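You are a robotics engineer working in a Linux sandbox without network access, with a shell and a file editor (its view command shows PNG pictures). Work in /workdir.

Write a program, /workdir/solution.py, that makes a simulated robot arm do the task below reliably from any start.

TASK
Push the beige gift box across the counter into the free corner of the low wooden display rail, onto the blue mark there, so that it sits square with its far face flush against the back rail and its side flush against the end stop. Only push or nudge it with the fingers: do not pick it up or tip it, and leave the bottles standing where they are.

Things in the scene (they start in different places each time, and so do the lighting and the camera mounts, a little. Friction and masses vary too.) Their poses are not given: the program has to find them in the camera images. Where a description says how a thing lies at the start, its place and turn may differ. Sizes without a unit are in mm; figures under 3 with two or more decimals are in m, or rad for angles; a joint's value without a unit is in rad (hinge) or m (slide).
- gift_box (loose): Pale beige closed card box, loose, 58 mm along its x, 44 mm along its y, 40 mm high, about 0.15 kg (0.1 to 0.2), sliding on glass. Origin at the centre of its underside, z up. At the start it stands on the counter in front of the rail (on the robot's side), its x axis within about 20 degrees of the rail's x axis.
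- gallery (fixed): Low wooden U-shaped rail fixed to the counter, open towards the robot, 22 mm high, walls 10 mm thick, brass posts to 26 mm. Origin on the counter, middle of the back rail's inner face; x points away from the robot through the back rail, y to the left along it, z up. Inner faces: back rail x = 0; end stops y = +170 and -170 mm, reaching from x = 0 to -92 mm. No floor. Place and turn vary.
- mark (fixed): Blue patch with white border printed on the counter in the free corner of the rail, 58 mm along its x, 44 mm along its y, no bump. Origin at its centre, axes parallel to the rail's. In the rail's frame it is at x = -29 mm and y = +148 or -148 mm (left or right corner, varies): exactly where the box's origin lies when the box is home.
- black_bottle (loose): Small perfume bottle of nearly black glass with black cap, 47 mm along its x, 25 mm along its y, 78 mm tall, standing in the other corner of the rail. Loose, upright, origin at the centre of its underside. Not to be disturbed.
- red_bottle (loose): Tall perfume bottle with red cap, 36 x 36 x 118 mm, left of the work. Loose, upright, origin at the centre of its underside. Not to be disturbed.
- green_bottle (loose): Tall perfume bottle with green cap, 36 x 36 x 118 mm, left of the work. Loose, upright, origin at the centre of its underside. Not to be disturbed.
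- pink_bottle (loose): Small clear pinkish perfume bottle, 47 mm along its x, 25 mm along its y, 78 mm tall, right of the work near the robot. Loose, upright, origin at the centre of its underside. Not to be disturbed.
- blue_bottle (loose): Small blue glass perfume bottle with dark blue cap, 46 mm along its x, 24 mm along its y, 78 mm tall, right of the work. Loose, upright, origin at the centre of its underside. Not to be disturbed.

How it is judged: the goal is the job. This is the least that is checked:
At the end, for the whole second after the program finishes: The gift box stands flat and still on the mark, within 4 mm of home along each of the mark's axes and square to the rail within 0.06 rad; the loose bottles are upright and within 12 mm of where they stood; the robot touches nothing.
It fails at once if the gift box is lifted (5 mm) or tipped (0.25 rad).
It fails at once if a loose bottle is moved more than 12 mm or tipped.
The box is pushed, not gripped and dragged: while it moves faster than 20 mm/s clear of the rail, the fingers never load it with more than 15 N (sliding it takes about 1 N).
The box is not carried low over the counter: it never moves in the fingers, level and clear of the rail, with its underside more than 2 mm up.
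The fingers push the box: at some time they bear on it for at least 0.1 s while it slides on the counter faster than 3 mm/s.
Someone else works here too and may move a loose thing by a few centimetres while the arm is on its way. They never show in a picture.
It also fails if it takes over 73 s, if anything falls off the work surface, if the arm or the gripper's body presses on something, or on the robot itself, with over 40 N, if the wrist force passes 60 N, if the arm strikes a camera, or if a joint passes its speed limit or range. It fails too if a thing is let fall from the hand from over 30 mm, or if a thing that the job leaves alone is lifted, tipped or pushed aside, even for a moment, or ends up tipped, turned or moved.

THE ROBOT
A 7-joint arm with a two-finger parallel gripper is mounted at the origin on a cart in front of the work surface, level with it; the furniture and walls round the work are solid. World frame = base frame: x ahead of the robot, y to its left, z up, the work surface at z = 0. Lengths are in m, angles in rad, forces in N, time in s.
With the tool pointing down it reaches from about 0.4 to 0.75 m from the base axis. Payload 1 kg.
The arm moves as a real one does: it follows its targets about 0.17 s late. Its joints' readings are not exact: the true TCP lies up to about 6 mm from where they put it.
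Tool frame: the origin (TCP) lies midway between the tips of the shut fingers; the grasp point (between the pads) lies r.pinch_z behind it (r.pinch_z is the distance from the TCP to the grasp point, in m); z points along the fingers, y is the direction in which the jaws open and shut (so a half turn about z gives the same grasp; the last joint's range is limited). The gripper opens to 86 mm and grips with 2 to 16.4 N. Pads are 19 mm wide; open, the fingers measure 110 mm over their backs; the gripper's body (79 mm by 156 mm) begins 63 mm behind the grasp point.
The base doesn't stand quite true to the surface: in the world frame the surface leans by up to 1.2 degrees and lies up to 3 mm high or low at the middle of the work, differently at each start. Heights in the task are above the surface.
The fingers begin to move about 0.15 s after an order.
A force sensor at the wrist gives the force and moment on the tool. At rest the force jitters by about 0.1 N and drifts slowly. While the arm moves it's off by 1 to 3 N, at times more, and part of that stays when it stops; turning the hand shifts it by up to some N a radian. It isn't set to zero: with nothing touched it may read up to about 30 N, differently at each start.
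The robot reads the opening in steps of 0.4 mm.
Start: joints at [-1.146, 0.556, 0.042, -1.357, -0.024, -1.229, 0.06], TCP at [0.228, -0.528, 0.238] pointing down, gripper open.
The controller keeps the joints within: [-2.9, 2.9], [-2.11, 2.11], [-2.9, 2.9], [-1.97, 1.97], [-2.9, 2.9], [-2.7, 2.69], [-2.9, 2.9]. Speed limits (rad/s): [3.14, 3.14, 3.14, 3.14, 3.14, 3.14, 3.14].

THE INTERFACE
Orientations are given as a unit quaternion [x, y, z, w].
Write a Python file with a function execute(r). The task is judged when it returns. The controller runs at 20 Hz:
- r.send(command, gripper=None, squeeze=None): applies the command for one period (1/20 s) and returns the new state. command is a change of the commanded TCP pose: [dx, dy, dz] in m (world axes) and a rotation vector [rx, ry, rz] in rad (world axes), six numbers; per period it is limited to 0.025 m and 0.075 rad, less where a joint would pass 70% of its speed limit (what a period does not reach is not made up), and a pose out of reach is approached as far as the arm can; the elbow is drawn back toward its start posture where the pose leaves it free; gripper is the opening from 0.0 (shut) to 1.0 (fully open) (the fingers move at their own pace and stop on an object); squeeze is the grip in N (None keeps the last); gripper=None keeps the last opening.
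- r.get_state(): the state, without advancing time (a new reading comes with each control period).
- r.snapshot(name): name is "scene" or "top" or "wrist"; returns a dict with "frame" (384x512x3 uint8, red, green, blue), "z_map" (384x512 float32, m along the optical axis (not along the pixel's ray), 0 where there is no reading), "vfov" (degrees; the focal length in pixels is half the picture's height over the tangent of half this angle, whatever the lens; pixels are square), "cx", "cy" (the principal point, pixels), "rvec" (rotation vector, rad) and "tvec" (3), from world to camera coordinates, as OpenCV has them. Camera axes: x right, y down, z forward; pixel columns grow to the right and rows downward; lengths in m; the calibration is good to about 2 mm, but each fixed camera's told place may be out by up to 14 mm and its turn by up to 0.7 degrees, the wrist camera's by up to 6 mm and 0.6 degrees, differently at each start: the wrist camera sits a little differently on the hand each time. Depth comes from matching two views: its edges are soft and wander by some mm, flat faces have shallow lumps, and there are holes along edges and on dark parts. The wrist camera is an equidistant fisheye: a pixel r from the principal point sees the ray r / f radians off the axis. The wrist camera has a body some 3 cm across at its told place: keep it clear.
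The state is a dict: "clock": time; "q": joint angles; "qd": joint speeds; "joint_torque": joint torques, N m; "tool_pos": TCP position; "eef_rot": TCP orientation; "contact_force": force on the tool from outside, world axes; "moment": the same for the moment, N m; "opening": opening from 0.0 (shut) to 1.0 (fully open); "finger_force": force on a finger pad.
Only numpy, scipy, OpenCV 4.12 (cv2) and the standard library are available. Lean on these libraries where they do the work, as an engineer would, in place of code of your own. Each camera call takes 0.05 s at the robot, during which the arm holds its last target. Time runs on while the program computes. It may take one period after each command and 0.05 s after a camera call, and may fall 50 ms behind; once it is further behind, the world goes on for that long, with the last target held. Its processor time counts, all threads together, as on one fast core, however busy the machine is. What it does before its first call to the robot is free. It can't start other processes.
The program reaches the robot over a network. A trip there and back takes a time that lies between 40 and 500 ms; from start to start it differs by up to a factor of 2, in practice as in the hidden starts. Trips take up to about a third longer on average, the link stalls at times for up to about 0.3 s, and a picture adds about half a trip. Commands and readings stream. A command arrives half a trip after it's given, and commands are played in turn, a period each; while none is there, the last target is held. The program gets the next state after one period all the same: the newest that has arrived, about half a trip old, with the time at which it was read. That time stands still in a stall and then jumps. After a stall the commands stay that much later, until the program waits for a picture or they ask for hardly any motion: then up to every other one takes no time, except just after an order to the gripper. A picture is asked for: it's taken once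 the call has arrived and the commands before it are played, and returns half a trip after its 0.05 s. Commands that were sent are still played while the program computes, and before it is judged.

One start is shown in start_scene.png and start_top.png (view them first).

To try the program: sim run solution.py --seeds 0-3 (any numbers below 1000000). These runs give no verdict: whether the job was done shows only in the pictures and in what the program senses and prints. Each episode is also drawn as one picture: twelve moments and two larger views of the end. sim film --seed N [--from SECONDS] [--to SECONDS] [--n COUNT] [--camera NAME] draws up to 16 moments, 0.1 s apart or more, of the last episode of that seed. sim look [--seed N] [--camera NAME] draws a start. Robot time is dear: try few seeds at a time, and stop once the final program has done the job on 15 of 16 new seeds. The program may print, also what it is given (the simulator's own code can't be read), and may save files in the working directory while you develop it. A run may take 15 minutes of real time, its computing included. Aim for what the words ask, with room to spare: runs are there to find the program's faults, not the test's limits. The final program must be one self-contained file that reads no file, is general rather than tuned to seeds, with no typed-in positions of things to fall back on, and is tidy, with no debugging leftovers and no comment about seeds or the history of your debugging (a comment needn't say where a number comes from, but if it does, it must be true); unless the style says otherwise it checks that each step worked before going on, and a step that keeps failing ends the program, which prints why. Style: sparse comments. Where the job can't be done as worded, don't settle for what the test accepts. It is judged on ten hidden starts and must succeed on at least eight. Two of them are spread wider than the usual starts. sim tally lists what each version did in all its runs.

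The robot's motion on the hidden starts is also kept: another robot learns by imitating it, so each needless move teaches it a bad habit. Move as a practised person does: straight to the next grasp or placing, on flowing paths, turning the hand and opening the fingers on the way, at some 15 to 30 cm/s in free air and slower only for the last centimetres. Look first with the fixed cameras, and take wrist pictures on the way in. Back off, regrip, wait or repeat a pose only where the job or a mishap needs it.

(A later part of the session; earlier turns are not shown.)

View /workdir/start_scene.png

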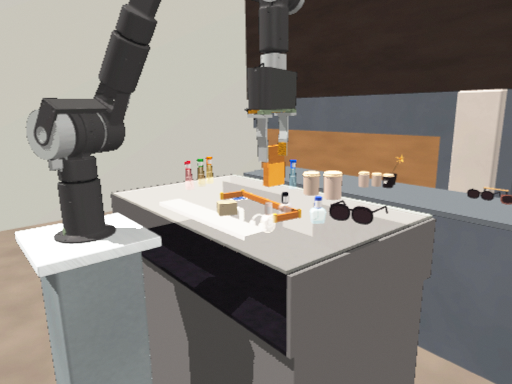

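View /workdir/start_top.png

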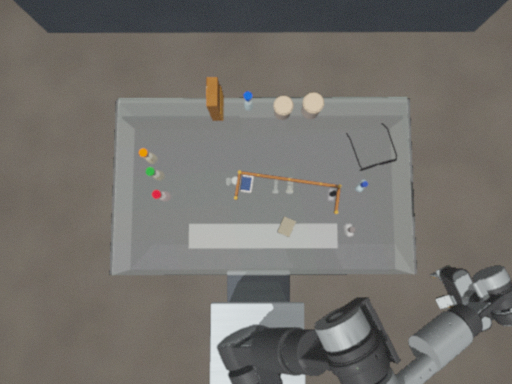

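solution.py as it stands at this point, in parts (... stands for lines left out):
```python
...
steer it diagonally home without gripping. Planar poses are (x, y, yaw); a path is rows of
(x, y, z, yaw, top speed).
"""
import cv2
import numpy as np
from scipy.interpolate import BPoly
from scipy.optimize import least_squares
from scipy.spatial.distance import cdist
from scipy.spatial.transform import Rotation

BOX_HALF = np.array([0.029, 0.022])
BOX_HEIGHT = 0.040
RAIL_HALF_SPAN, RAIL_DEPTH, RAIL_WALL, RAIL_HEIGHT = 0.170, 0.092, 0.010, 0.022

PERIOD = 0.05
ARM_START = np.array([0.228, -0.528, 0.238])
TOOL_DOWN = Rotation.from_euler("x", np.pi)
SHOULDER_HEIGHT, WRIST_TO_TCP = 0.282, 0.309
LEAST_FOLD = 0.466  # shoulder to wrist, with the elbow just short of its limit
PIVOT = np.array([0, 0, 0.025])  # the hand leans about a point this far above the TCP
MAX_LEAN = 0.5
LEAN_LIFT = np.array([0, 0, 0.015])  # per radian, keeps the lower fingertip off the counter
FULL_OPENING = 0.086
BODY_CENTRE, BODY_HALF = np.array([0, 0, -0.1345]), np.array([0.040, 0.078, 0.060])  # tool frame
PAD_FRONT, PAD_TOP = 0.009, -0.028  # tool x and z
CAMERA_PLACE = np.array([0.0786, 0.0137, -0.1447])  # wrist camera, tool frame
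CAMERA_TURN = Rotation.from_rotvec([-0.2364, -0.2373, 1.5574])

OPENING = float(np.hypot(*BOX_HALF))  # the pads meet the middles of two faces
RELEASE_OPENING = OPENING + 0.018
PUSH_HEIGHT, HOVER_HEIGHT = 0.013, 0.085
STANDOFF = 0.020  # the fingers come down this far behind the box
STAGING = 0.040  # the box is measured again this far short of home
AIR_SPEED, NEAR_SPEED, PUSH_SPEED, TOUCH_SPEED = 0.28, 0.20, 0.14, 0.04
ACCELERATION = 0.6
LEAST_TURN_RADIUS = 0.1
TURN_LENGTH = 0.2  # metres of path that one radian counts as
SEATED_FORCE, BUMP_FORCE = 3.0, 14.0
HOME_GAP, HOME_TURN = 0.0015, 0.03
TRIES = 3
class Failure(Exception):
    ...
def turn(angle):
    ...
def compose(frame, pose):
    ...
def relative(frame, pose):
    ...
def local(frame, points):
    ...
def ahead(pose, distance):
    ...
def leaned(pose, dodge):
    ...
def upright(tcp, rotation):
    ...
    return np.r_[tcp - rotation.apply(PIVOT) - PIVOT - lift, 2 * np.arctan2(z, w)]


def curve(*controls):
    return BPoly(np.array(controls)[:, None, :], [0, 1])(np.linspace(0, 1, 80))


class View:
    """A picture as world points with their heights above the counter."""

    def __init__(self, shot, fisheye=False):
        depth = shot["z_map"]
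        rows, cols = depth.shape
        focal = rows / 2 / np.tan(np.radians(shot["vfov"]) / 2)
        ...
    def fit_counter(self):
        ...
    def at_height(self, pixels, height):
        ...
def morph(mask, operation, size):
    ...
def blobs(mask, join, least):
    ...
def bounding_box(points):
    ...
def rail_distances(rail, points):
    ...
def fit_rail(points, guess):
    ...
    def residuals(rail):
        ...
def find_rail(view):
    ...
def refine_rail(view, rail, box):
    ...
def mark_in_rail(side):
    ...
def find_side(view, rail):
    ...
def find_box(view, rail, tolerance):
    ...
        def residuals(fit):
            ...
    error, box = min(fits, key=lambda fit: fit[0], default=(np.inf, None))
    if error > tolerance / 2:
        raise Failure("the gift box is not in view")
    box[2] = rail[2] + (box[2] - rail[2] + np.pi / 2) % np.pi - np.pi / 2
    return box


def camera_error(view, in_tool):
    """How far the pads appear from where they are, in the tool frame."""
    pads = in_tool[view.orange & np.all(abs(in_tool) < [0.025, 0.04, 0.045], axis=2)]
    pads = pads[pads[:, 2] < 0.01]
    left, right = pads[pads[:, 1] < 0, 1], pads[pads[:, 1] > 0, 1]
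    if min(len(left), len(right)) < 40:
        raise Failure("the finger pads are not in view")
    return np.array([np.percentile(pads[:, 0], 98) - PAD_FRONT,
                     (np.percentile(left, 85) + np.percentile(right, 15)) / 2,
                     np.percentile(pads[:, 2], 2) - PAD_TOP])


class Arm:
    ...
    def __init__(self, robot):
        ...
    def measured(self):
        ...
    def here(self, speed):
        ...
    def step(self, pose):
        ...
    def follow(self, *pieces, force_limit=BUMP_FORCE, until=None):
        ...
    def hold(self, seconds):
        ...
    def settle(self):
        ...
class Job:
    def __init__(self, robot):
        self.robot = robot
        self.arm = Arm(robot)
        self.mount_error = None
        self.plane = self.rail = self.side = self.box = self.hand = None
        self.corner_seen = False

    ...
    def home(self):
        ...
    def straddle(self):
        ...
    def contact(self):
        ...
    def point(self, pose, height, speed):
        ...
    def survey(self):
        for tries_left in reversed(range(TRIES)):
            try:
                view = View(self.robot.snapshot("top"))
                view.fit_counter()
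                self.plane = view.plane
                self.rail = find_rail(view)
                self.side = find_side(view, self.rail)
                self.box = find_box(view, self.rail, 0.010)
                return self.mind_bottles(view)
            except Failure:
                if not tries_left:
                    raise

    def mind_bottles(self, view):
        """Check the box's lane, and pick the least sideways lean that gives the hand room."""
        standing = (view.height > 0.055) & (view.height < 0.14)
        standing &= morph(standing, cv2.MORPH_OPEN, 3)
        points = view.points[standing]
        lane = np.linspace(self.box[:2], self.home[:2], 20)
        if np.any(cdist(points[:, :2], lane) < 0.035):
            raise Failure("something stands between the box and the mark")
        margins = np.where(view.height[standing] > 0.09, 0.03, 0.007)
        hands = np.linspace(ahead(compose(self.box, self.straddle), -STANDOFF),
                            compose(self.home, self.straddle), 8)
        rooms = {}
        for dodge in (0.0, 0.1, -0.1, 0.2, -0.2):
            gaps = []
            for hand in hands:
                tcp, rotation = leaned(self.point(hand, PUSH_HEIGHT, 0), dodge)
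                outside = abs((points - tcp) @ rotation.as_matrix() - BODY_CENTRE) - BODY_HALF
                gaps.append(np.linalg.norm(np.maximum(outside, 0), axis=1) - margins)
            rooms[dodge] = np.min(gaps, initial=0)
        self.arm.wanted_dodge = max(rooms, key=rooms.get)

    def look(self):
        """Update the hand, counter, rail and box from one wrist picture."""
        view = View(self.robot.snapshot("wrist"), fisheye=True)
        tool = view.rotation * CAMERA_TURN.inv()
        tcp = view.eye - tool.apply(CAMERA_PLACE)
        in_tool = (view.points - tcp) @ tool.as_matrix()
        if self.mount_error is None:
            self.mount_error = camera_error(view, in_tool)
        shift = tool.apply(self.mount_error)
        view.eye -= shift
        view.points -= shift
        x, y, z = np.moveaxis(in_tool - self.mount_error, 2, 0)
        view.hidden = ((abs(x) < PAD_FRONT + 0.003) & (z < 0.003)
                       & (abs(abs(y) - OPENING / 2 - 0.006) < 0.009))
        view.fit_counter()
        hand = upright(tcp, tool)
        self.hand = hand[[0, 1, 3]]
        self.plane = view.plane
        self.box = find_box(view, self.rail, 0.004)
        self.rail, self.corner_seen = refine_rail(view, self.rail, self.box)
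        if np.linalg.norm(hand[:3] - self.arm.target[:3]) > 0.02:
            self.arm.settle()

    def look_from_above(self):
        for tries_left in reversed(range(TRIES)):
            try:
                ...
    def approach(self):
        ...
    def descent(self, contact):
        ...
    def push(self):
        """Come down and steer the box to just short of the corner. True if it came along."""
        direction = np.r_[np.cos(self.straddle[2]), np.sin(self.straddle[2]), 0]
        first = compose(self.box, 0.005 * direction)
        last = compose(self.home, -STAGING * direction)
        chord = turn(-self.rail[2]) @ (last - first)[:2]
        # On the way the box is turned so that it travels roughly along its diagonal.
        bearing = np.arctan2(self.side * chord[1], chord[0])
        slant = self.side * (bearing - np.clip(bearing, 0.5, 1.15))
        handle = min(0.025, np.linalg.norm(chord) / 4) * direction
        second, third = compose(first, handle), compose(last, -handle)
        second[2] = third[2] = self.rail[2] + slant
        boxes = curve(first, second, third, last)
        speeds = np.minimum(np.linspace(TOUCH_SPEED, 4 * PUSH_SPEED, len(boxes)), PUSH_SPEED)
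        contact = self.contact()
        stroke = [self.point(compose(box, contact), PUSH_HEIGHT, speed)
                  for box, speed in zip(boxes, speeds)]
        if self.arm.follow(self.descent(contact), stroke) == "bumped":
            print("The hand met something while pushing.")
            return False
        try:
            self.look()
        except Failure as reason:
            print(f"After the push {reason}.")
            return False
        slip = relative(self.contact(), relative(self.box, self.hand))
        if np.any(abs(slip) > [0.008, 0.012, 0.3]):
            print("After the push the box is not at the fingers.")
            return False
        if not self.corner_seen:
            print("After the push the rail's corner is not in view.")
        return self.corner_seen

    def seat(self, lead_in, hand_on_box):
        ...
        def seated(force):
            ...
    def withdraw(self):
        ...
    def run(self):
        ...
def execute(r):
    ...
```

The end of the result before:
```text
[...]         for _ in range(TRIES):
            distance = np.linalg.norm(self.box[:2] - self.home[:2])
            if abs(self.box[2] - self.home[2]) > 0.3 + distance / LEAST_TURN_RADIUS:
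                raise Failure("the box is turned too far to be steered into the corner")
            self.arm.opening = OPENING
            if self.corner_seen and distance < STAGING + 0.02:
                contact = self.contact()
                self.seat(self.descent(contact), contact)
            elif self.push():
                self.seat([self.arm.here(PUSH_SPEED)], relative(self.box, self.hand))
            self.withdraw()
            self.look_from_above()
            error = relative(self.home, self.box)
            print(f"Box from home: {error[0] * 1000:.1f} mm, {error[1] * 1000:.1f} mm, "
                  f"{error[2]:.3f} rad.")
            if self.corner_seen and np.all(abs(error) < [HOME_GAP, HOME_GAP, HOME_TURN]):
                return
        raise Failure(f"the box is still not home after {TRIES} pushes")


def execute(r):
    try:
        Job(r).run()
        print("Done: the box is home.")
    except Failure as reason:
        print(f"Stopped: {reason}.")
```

```bash
cd /workdir; sim run solution.py --seeds 200-207
```

```text
seed 200: ran (11.99 s)
  peaks (forces smoothed over 0.04 s; joint_speed as a share of its limit): {'wrist_N': 8.24, 'joint_speed': 0.21}
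  printed:
    Box from home: -0.6 mm, -0.5 mm, -0.003 rad.
    Done: the box is home.
seed 201: ran (11.21 s)
  peaks (forces smoothed over 0.04 s; joint_speed as a share of its limit): {'wrist_N': 8.31, 'joint_speed': 0.19}
  printed:
    Box from home: -0.5 mm, -0.7 mm, 0.002 rad.
    Done: the box is home.
seed 202: ran (11.35 s)
  peaks (forces smoothed over 0.04 s; joint_speed as a share of its limit): {'wrist_N': 9.64, 'joint_speed': 0.17}
  printed:
    Box from home: 0.2 mm, 0.3 mm, -0.007 rad.
    Done: the box is home.
seed 203: ran (11.48 s)
  peaks (forces smoothed over 0.04 s; joint_speed as a share of its limit): {'wrist_N': 8.54, 'joint_speed': 0.14}
  printed:
    Box from home: -0.5 mm, -0.0 mm, -0.002 rad.
    Done: the box is home.
seed 204: ran (11.43 s)
  peaks (forces smoothed over 0.04 s; joint_speed as a share of its limit): {'wrist_N': 8.01, 'joint_speed': 0.14}
  printed:
    Box from home: -0.5 mm, -0.2 mm, 0.004 rad.
    Done: the box is home.
seed 205: ran (11.22 s)
  peaks (forces smoothed over 0.04 s; joint_speed as a share of its limit): {'wrist_N': 8.5, 'joint_speed': 0.17}; upsets: ['red_bottle was moved 21 mm at 6.2 s']
  printed:
    Box from home: -0.7 mm, 0.3 mm, -0.001 rad.
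    Done: the box is home.
seed 206: ran (11.33 s)
  peaks (forces smoothed over 0.04 s; joint_speed as a share of its limit): {'wrist_N': 7.54, 'joint_speed': 0.21}
  printed:
    Box from home: -0.4 mm, 0.5 mm, -0.003 rad.
    Done: the box is home.
seed 207: ran (11.62 s)
  peaks (forces smoothed over 0.04 s; joint_speed as a share of its limit): {'wrist_N': 9.94, 'joint_speed': 0.2}
  printed:
    Box from home: 0.1 mm, 0.3 mm, -0.005 rad.
    Done: the box is home.
seed 200 drawn, picture: /workdir/pics/film_32_200.png
seed 201 drawn, picture: /workdir/pics/film_32_201.png
seed 202 drawn, picture: /workdir/pics/film_32_202.png
seed 203 drawn, picture: /workdir/pics/film_32_203.png
seed 204 drawn, picture: /workdir/pics/film_32_204.png
seed 205 drawn, picture: /workdir/pics/film_32_205.png
seed 206 drawn, picture: /workdir/pics/film_32_206.png
seed 207 drawn, picture: /workdir/pics/film_32_207.png
8 run
```

```bash
cd /workdir; sim run solution.py --seeds 208-215 | grep -v drawn; sim film --seed 205 --from 6.0 --to 6.4 --n 4 --camera top; python3 - <<'E'
import cv2,glob,numpy as np
for k,o in((200,'a'),(208,'b')):
    ims=[]
    for s in range(k,k+8):
        im=cv2.imread(glob.glob(f'pics/film_*_{s}.png')[0]);t=np.hstack([im[700:1020,100:520],im[775:1025,710:1100].repeat(1,0)[:250].copy() if 0 else cv2.resize(im[775:1025,710:1100],(500,320))]);cv2.putText(t,str(s),(5,20),0,.7,(0,255,255),2);ims.append(t)
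    cv2.imwrite(o+'.png',np.vstack([np.hstack(ims[i:i+2]) for i in range(0,8,2)]))
E
```

View /workdir/a.png

View /workdir/b.png

```text
seed 208: ran (11.5 s)
  peaks (forces smoothed over 0.04 s; joint_speed as a share of its limit): {'wrist_N': 8.67, 'joint_speed': 0.18}
  printed:
    Box from home: 0.4 mm, 0.5 mm, -0.000 rad.
    Done: the box is home.
seed 209: ran (11.53 s)
  peaks (forces smoothed over 0.04 s; joint_speed as a share of its limit): {'wrist_N': 8.46, 'joint_speed': 0.22}
  printed:
    Box from home: 0.2 mm, 0.5 mm, 0.003 rad.
    Done: the box is home.
seed 210: ran (10.72 s)
  peaks (forces smoothed over 0.04 s; joint_speed as a share of its limit): {'wrist_N': 8.26, 'joint_speed': 0.2}
  printed:
    Box from home: 0.1 mm, 0.4 mm, -0.003 rad.
    Done: the box is home.
seed 211: ran (11.72 s)
  peaks (forces smoothed over 0.04 s; joint_speed as a share of its limit): {'wrist_N': 9.06, 'joint_speed': 0.17}
  printed:
    Box from home: -0.1 mm, -0.1 mm, 0.003 rad.
    Done: the box is home.
seed 212: ran (2.45 s)
  peaks (forces smoothed over 0.04 s; joint_speed as a share of its limit): {'wrist_N': 0.14, 'joint_speed': 0.0}
  printed:
    Stopped: something stands between the box and the mark.
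seed 213: ran (11.17 s)
  peaks (forces smoothed over 0.04 s; joint_speed as a share of its limit): {'wrist_N': 8.11, 'joint_speed': 0.2}
  printed:
    Box from home: -0.5 mm, -0.7 mm, -0.002 rad.
    Done: the box is home.
seed 214: ran (10.84 s)
  peaks (forces smoothed over 0.04 s; joint_speed as a share of its limit): {'wrist_N': 8.48, 'joint_speed': 0.21}
  printed:
    Box from home: -0.0 mm, 0.1 mm, -0.006 rad.
    Done: the box is home.
seed 215: ran (11.49 s)
  peaks (forces smoothed over 0.04 s; joint_speed as a share of its limit): {'wrist_N': 7.2, 'joint_speed': 0.2}; upsets: ['red_bottle was moved 25 mm at 6.4 s']
  printed:
    Box from home: 0.4 mm, 0.3 mm, 0.001 rad.
    Done: the box is home.
8 run
picture: /workdir/pics/part_1_205.png
Traceback (most recent call last):
  File "<stdin>", line 5, in <module>
IndexError: list index out of range
```

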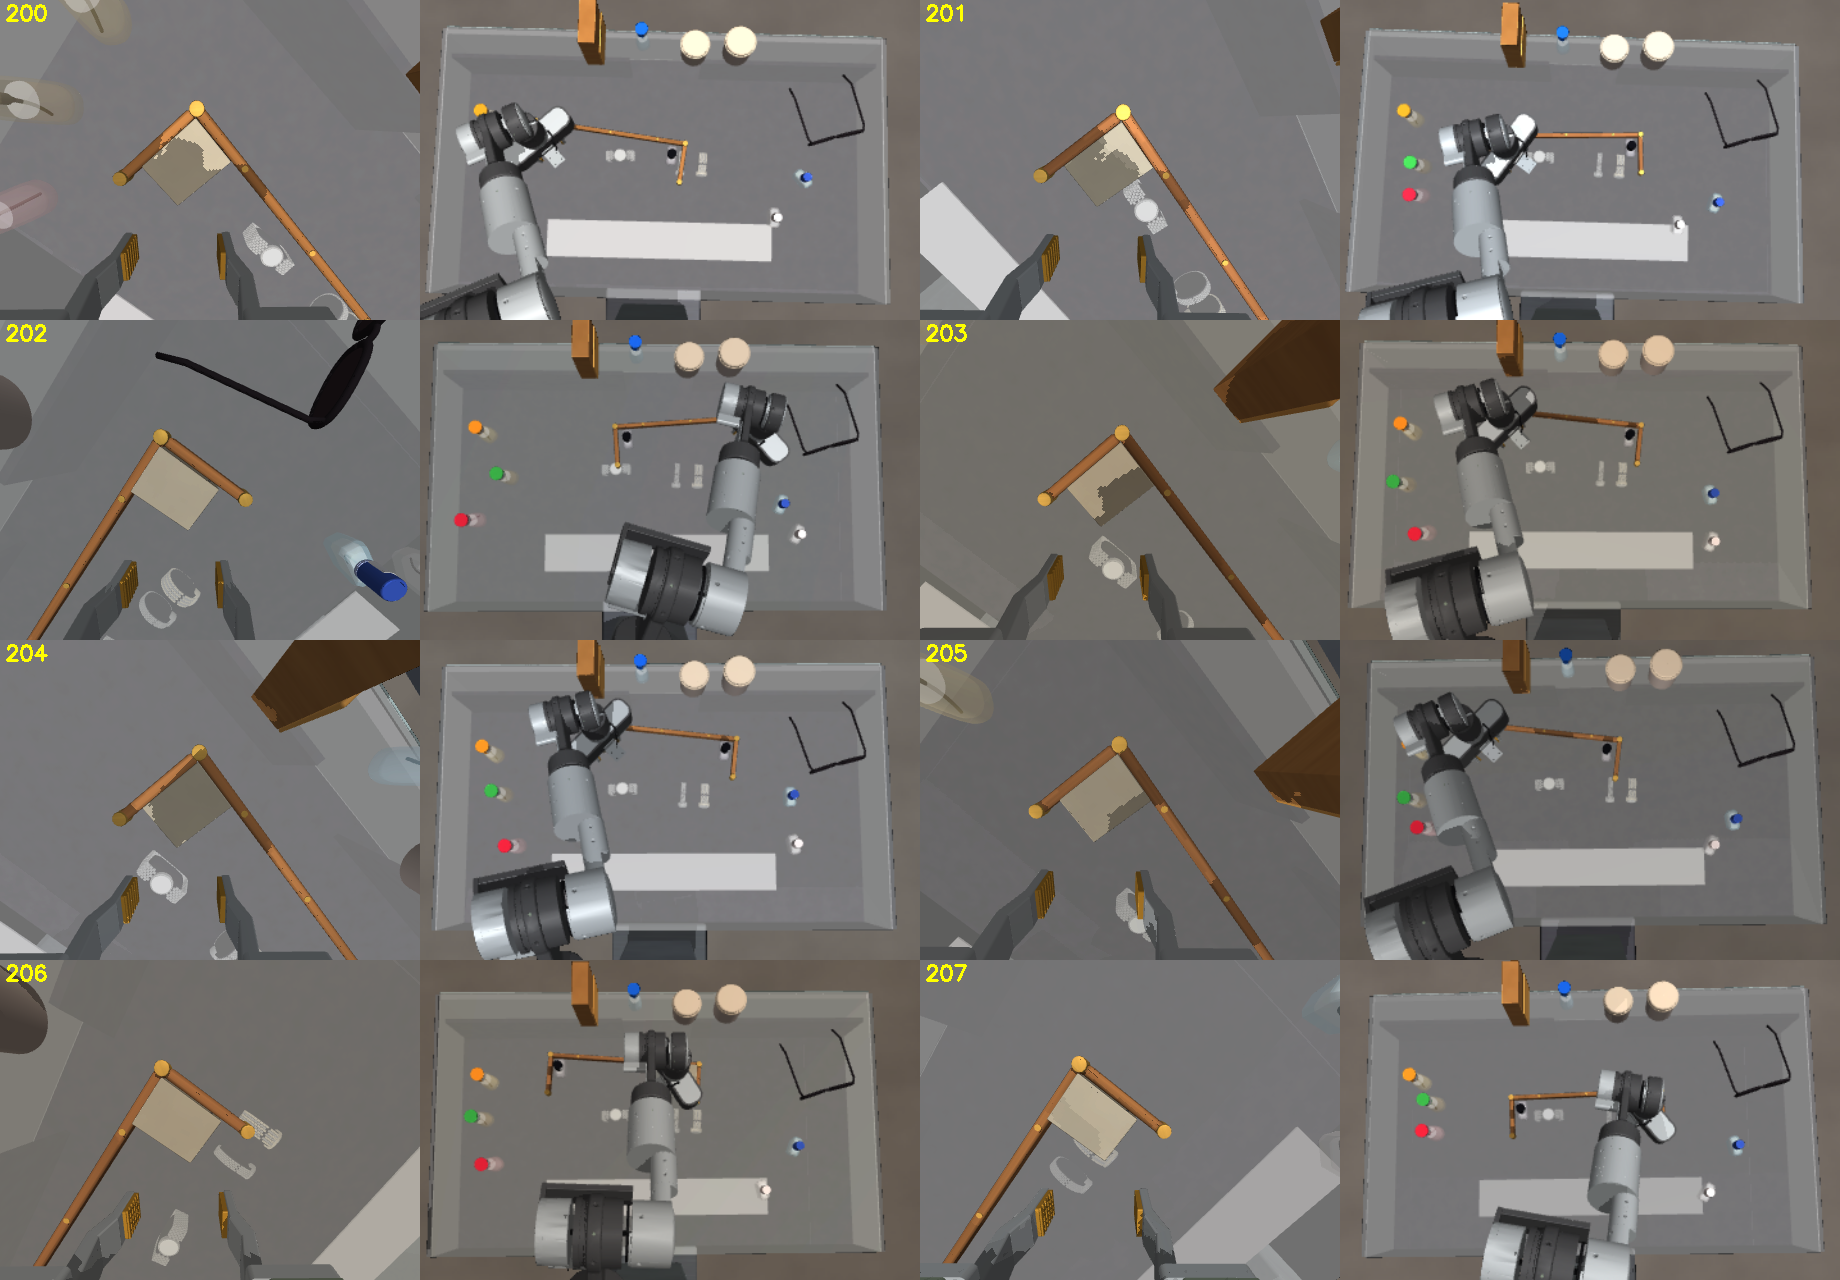

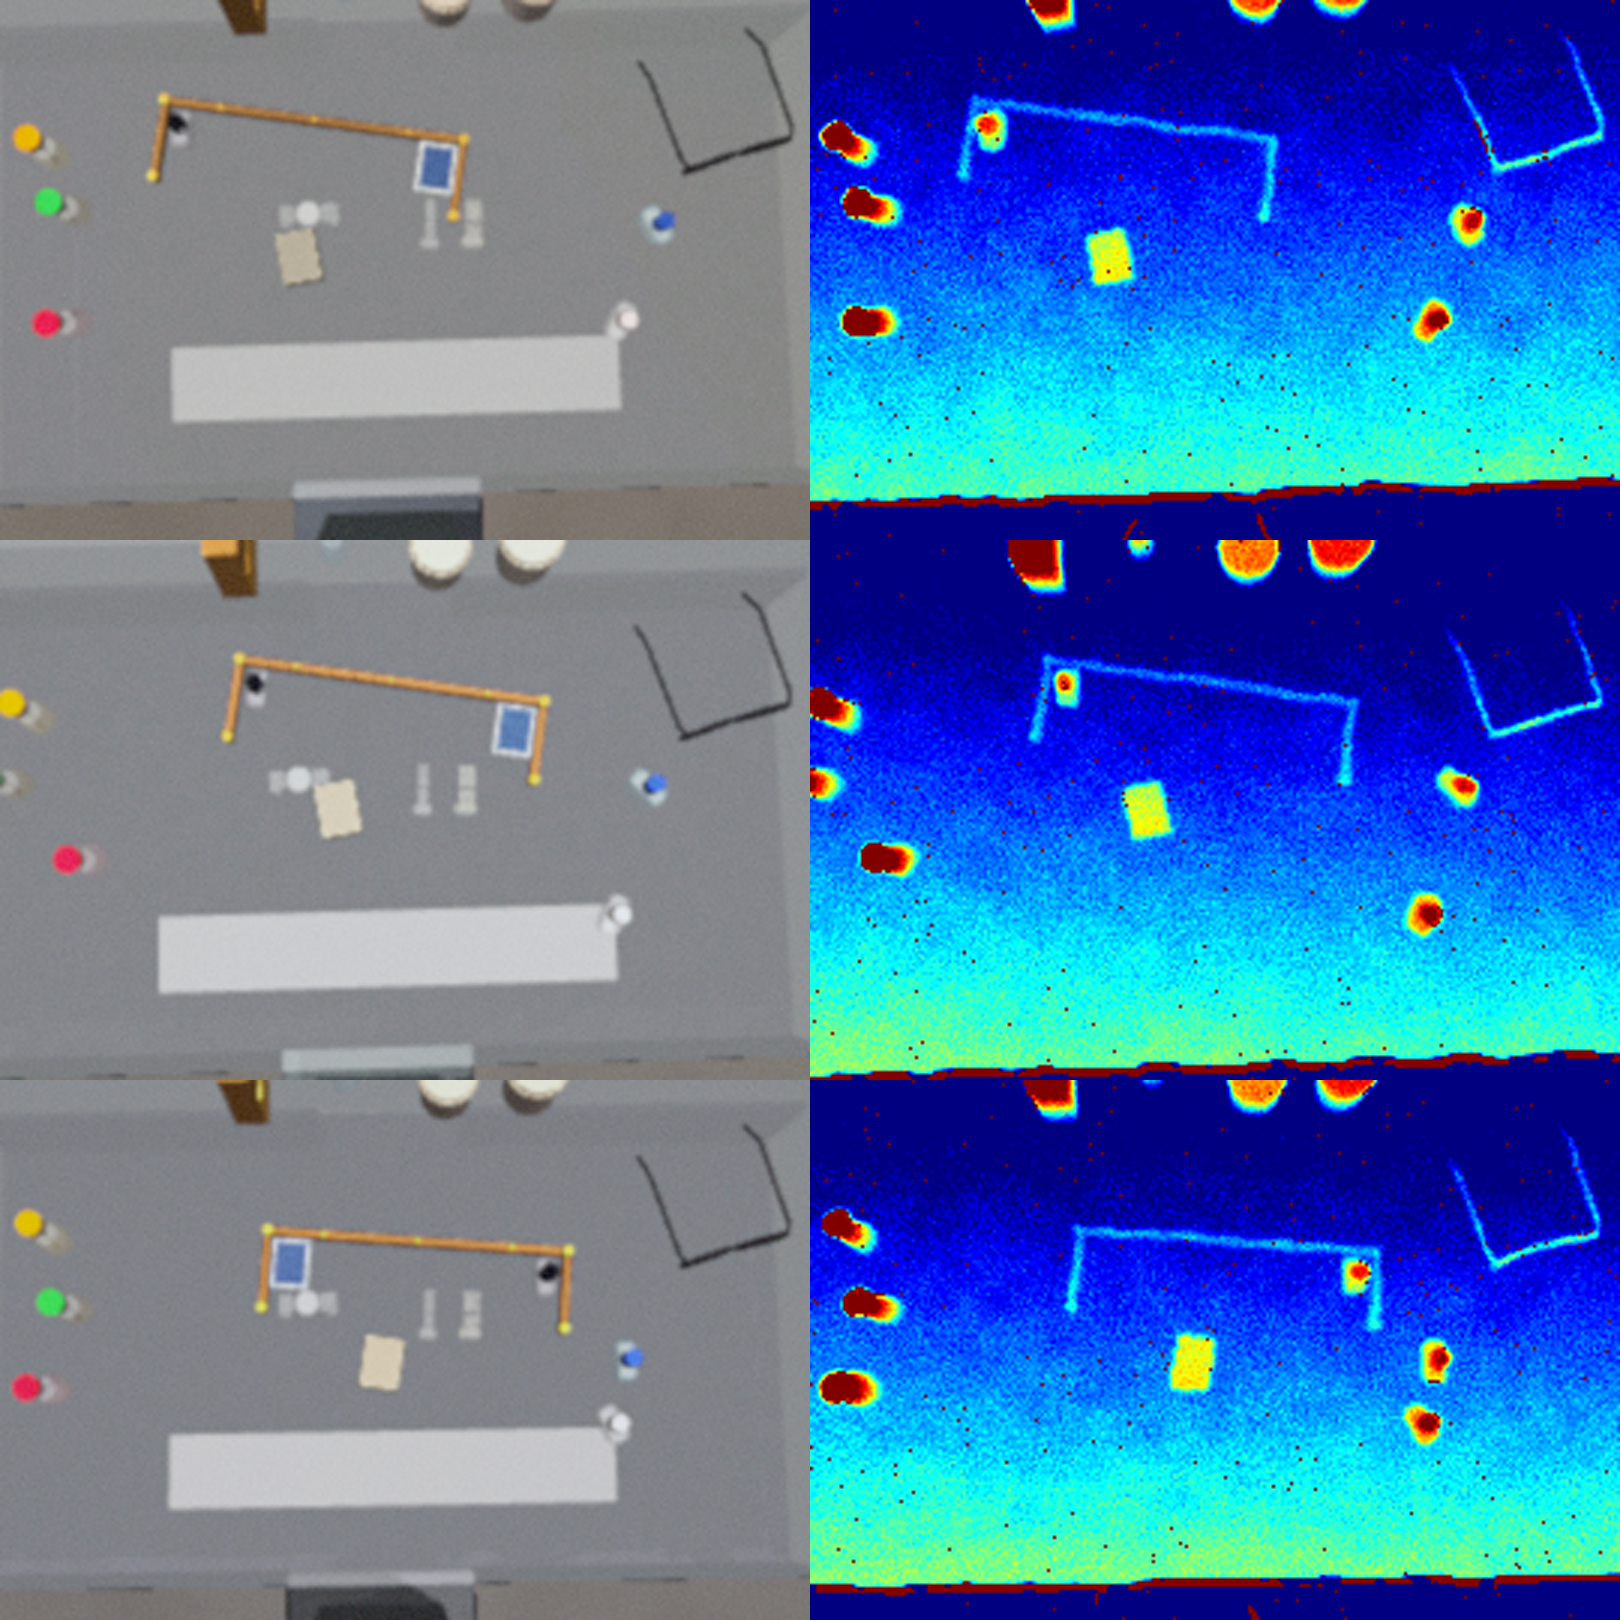

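```bash
cd /workdir; ls pics | grep film_4; sim look --seed 212 --camera top; python3 - <<'E'
import cv2,glob,os,numpy as np
f=max(glob.glob('pics/look_*.png'),key=os.path.getmtime)
a=cv2.resize(cv2.imread(f)[110:290,110:420],None,fx=3.5,fy=3.5,interpolation=cv2.INTER_CUBIC)
cv2.imwrite('a.png',a)
E
```

View /workdir/a.png

View /workdir/pics/part_1_205.png

```text
film_40_208.png
film_40_209.png
film_40_210.png
film_40_211.png
film_40_213.png
film_40_214.png
film_40_215.png
picture: /workdir/pics/look_125.png
```

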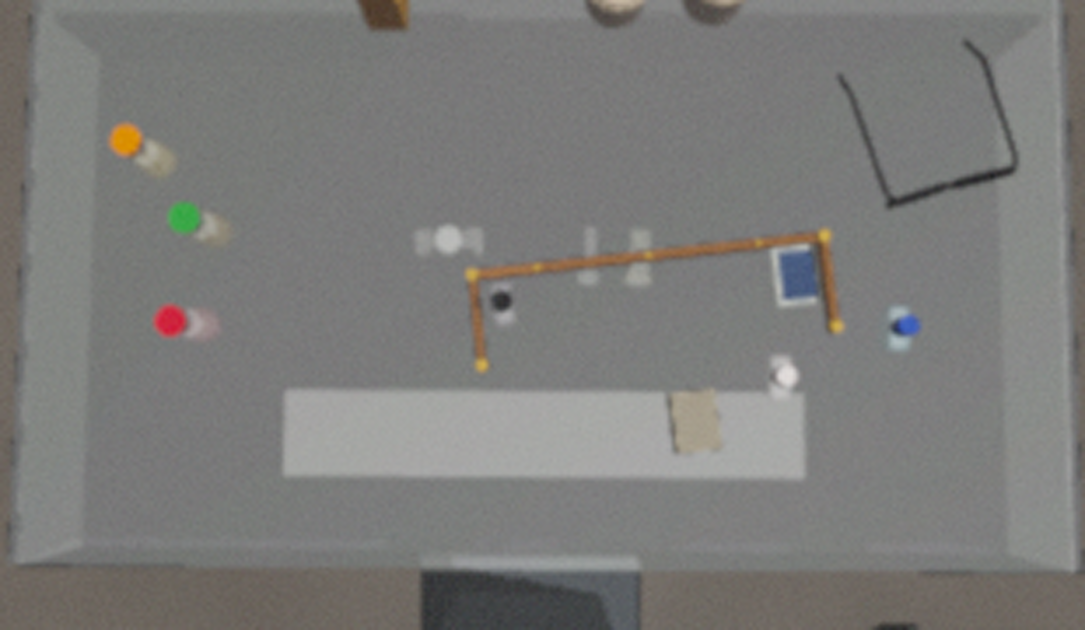

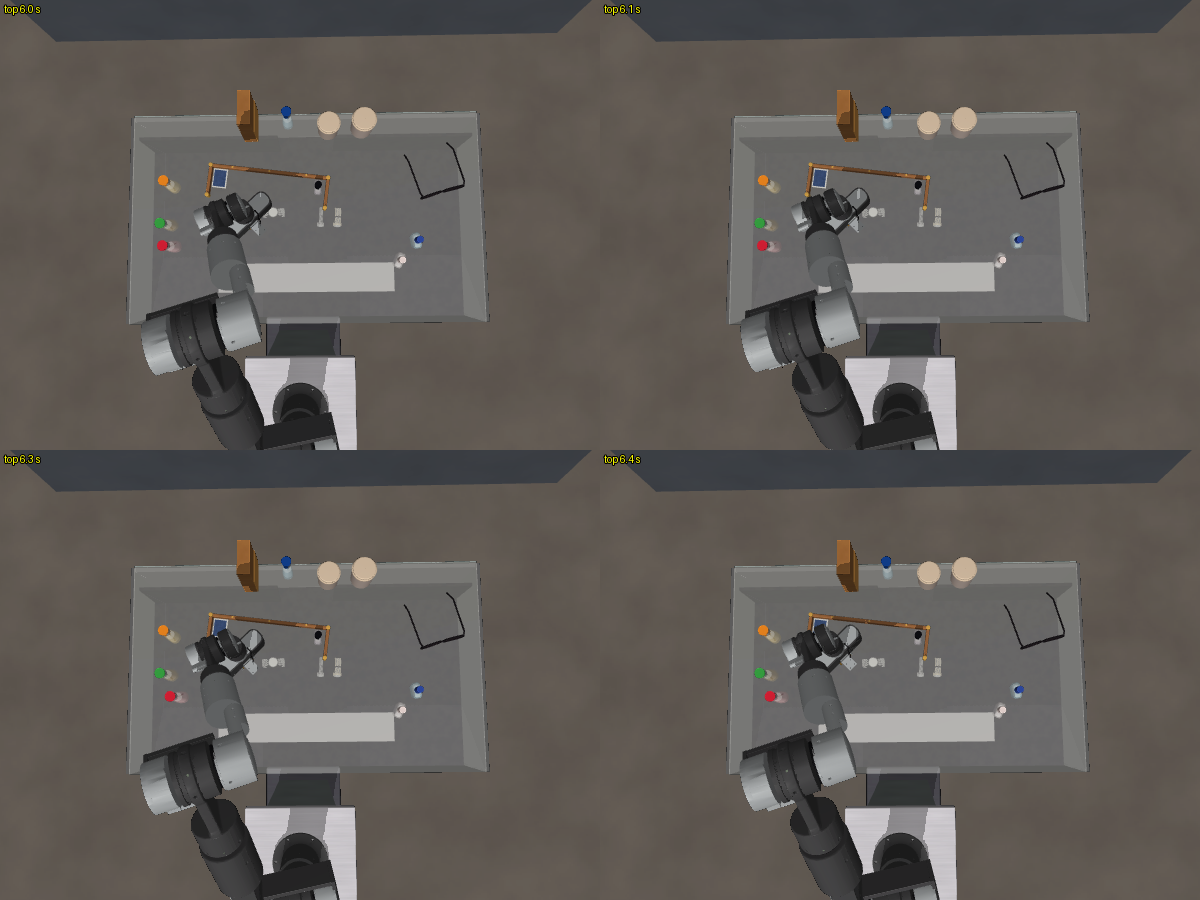

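```bash
cd /workdir; cat > grab2.py <<'E'
import pickle
def execute(r):
    d={'state':r.get_state(),'top':r.snapshot('top')};pickle.dump(d,open('data/h212.pkl','wb'))
E
sim run grab2.py --seeds 212 | head -1; cp solution.py v_prev.py; python3 - <<'E'
s=open('solution.py').read()
def rep(a,b):
    global s
    assert s.count(a)==1,a
    s=s.replace(a,b)
def between(a,b,new):
    global s
    i=s.index(a);j=s.index(b,i);s=s[:i]+new+s[j:]
rep("from scipy.spatial.distance import cdist\n","")
rep("PAD_FRONT, PAD_TOP =","FINGERS_HALF = np.array([0.0095, 0.029])  # both fingers as set for pushing, tool x and y\nPAD_FRONT, PAD_TOP =")
rep("STAGING = 0.040","LANE_MARGIN = 0.025\nSTAGING = 0.040")
rep('''class View:''','''def gap_to_block(points, half):
    return np.linalg.norm(np.maximum(abs(points) - half, 0), axis=1)


def route(box, side, bow):
    """Box poses in the rail's frame, from the given one to just short of the mark.

    A positive bow bends the way toward the back rail first, a negative one sideways first.
    """
    def along(bearing):
        return np.array([np.cos(bearing), side * np.sin(bearing), 0])

    def slant(leg):
        # Turned so, the box travels near enough along its diagonal to bear on both pads.
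        bearing = np.arctan2(side * leg[1], leg[0])
        return side * (bearing - np.clip(bearing, 0.5, 1.15))

    diagonal = np.arctan2(*BOX_HALF)
    leaving, arriving = along(diagonal), along(diagonal + 0.3 * bow)
    first = compose(box, 0.005 * leaving)
    last = mark_in_rail(side) - STAGING * arriving
    handle = min(0.015, np.linalg.norm((last - first)[:2]) / 6)
    second, fifth = compose(first, handle * leaving), last - handle * arriving
    bend = [last[0], first[1], 0] if bow > 0 else [first[0], last[1], 0]
    third, fourth = np.linspace(second, fifth, 4)[1:3] * (1 - abs(bow)) + abs(bow) * np.array(bend)
    second[2] = third[2] = slant(third - second)
    fourth[2] = fifth[2] = slant(fifth - fourth)
    return curve(first, second, third, fourth, fifth, last)


class View:''')
rep('''def camera_error(''','''def find_obstacles(view, rail, box):
    """Points (x, y, height) on whatever else stands higher than the rail, in the rail's frame."""
    standing = (view.height > 0.03) & (view.height < 0.14)
    standing &= morph(standing, cv2.MORPH_OPEN, 3)
    points, heights = view.points[standing][:, :2], view.height[standing]
    other = gap_to_block(local(box, points), BOX_HALF) > 0.012
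    return np.c_[local(rail, points), heights][other]


def camera_error(''')
rep("self.box = self.hand = None","self.box = self.hand = self.obstacles = None")
rep('''                return self.mind_bottles(view)
''','''                self.obstacles = find_obstacles(view, self.rail, self.box)
                self.arm.wanted_dodge = self.choose_dodge(self.choose_route())
                return
''')
between("    def mind_bottles","    def look(self)",'''    def choose_route(self):
        """The straightest way to the corner that leaves box and fingers room beside the bottles."""
        box, straddle = relative(self.rail, self.box), self.straddle
        points = self.obstacles[np.all(abs(self.obstacles[:, :2]) < 0.35, axis=1), :2]
        best, best_room = None, 0.004
        for bow in (0, 0.35, -0.35, 0.7, -0.7, 1, -1):
            boxes = route(box, self.side, bow)
            gaps = [np.minimum(gap_to_block(local(pose, points), BOX_HALF),
                               gap_to_block(local(compose(pose, straddle), points), FINGERS_HALF))
                    for pose in boxes[3::4]]
            room = np.min(gaps, initial=LANE_MARGIN)
            if room > best_room:
                best, best_room = boxes, room
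            if room == LANE_MARGIN:
                break
        if best is None:
            raise Failure("a bottle leaves no way between the box and the mark")
        return [compose(self.rail, pose) for pose in best]

    def choose_dodge(self, boxes):
        """The least sideways lean that leaves the gripper's body room beside the bottles."""
        places, heights = self.obstacles[:, :2], self.obstacles[:, 2]
        places = self.rail[:2] + places @ turn(self.rail[2]).T
        points = np.c_[places, places @ self.plane[:2] + self.plane[2] + heights]
        margins = np.where(heights > 0.09, 0.03, 0.007)
        hands = [compose(box, self.straddle) for box in [*boxes[::8], self.home]]
        hands[0] = ahead(hands[0], -STANDOFF)
        rooms = {}
        for dodge in (0.0, 0.1, -0.1, 0.2, -0.2):
            gaps = []
            for hand in hands:
                tcp, rotation = leaned(self.point(hand, PUSH_HEIGHT, 0), dodge)
                in_tool = (points - tcp) @ rotation.as_matrix()
                gaps.append(gap_to_block(in_tool - BODY_CENTRE, BODY_HALF) - margins)
            rooms[dodge] = np.min(gaps, initial=0)
        return max(rooms, key=rooms.get)

''')
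between("        direction = np.r_[np.cos(self.straddle","        speeds = np.minimum","        boxes = self.choose_route()\n")
rep('''        self.box = find_box(view, self.rail, 0.004)
        self.rail, self.corner_seen = refine_rail(view, self.rail, self.box)
''','''        box = find_box(view, self.rail, 0.004)
        offset = np.r_[box[:2] - self.box[:2], 0]
        if not self.seen_close and np.linalg.norm(offset) < 0.025:
            # So small an offset is taken for the top camera's error, which the rail shares.
            self.rail = self.rail + offset
        self.box, self.seen_close = box, True
        self.rail, self.corner_seen = refine_rail(view, self.rail, box)
''')
rep("        self.corner_seen = False\n","        self.seen_close = self.corner_seen = False\n")
open('solution.py','w').write(s)
E
cat > off2.py <<'E'
import pickle,numpy as np,time,cv2,solution as S
np.set_printoptions(precision=2,suppress=True,linewidth=200)
class Fake:
    def __init__(s,d): s.d=d
    def get_state(s): return s.d['state']
    def snapshot(s,n): return s.d['top']
for f in ['g0','g1','g2','g3','g4','g5','h212']:
    j=S.Job(Fake(pickle.load(open(f'data/{f}.pkl','rb'))));t=time.process_time()
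    try: j.survey()
    except S.Failure as e: print(e)
    print(f,j.arm.wanted_dodge,len(j.obstacles),round(time.process_time()-t,3))
b=S.relative(j.rail,j.box);print(b*[1000,1000,57.3]);ims=[]
px=lambda p:np.int32(np.c_[250-p[:,1]*2000-150,60-p[:,0]*2000])
for bow in(0,.35,.7,1):
    B=S.route(b,j.side,bow);P=j.obstacles[:,:2];im=np.full((520,520,3),255,'u1')
    g=[(S.gap_to_block(S.local(p,P),S.BOX_HALF).min(),S.gap_to_block(S.local(S.compose(p,j.straddle),P),S.FINGERS_HALF).min()) for p in B];print(bow,np.min(g,0)*1000)
    sq=np.array([[1,1],[1,-1],[-1,-1],[-1,1]])
    for p in B[7::8]:
        cv2.polylines(im,[px(p[:2]+(sq*S.BOX_HALF)@S.turn(p[2]).T)],1,(0,150,200));h=S.compose(p,j.straddle);cv2.polylines(im,[px(h[:2]+(sq*S.FINGERS_HALF)@S.turn(h[2]).T)],1,(255,0,0))
    cv2.polylines(im,[px(np.array([[-.092,.17],[0,.17],[0,-.17],[-.092,-.17]]))],0,(0,0,0),2)
    for q in px(P):cv2.circle(im,tuple(int(x) for x in q),2,(0,0,255),-1)
    ims.append(im)
cv2.imwrite('a.png',np.hstack(ims))
for box in(b,[-.14,.04,.35],[-.14,.04,-.35],[-.19,-.04,.35],[-.19,-.04,-.35],[-.11,.08,.45]):
  for bow in(0,.7,1,-1):
    B=S.route(np.array(box),-1,bow);d=np.diff(B,axis=0);be=-(np.arctan2(d[:,1],d[:,0])-B[:-1,2]);k=abs(d[:,2])/np.hypot(d[:,0],d[:,1])
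    print(np.array(box),bow,'bearing',np.degrees([be.min(),be.max()]).round(),'min radius mm',round(1000/k.max()),'far corner x',round(1000*(B[:,0]+.029*np.cos(B[:,2])+.022*abs(np.sin(B[:,2]))).max()))
E
OMP_NUM_THREADS=1 OPENBLAS_NUM_THREADS=1 python3 off2.py
```

View /workdir/a.png

```text
seed 212: ran (1.71 s)
g0 0.0 1687 0.048
g1 0.0 1722 0.035
g2 0.0 1712 0.035
g3 0.0 1707 0.037
g4 0.0 1702 0.033
g5 0.0 1660 0.035
h212 -0.1 1666 0.045
[-161.29  -24.55    1.49]
0 [0. 0.]
0.35 [6.7 7.1]
0.7 [20.76 11.81]
1 [27.79 15.37]
[-0.16 -0.02  0.03] 0 bearing [37. 52.] min radius mm 610 far corner x -24
[-0.16 -0.02  0.03] 0.7 bearing [26. 69.] min radius mm 32 far corner x -17
[-0.16 -0.02  0.03] 1 bearing [21. 75.] min radius mm 28 far corner x -11
[-0.16 -0.02  0.03] -1 bearing [20. 73.] min radius mm 28 far corner x -33
[-0.14  0.04  0.35] 0 bearing [54. 67.] min radius mm 46 far corner x -24
[-0.14  0.04  0.35] 0.7 bearing [37. 74.] min radius mm 44 far corner x -17
[-0.14  0.04  0.35] 1 bearing [31. 78.] min radius mm 40 far corner x -12
[-0.14  0.04  0.35] -1 bearing [23. 87.] min radius mm 20 far corner x -33
[-0.14  0.04 -0.35] 0 bearing [51. 60.] min radius mm 46 far corner x -24
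[-0.14  0.04 -0.35] 0.7 bearing [23. 73.] min radius mm 19 far corner x -17
[-0.14  0.04 -0.35] 1 bearing [13. 78.] min radius mm 15 far corner x -12
[-0.14  0.04 -0.35] -1 bearing [23. 73.] min radius mm 26 far corner x -33
[-0.19 -0.04  0.35] 0 bearing [30. 52.] min radius mm 54 far corner x -24
[-0.19 -0.04  0.35] 0.7 bearing [28. 67.] min radius mm 65 far corner x -17
[-0.19 -0.04  0.35] 1 bearing [21. 73.] min radius mm 31 far corner x -11
[-0.19 -0.04  0.35] -1 bearing [18. 79.] min radius mm 17 far corner x -33
[-0.19 -0.04 -0.35] 0 bearing [28. 51.] min radius mm 32 far corner x -24
[-0.19 -0.04 -0.35] 0.7 bearing [12. 66.] min radius mm 18 far corner x -17
[-0.19 -0.04 -0.35] 1 bearing [ 7. 73.] min radius mm 17 far corner x -11
[-0.19 -0.04 -0.35] -1 bearing [18. 64.] min radius mm 30 far corner x -33
[-0.11  0.08  0.45] 0 bearing [54. 74.] min radius mm 23 far corner x -24
[-0.11  0.08  0.45] 0.7 bearing [45. 76.] min radius mm 43 far corner x -16
[-0.11  0.08  0.45] 1 bearing [37. 81.] min radius mm 43 far corner x -12
[-0.11  0.08  0.45] -1 bearing [31. 93.] min radius mm 19 far corner x -32
```

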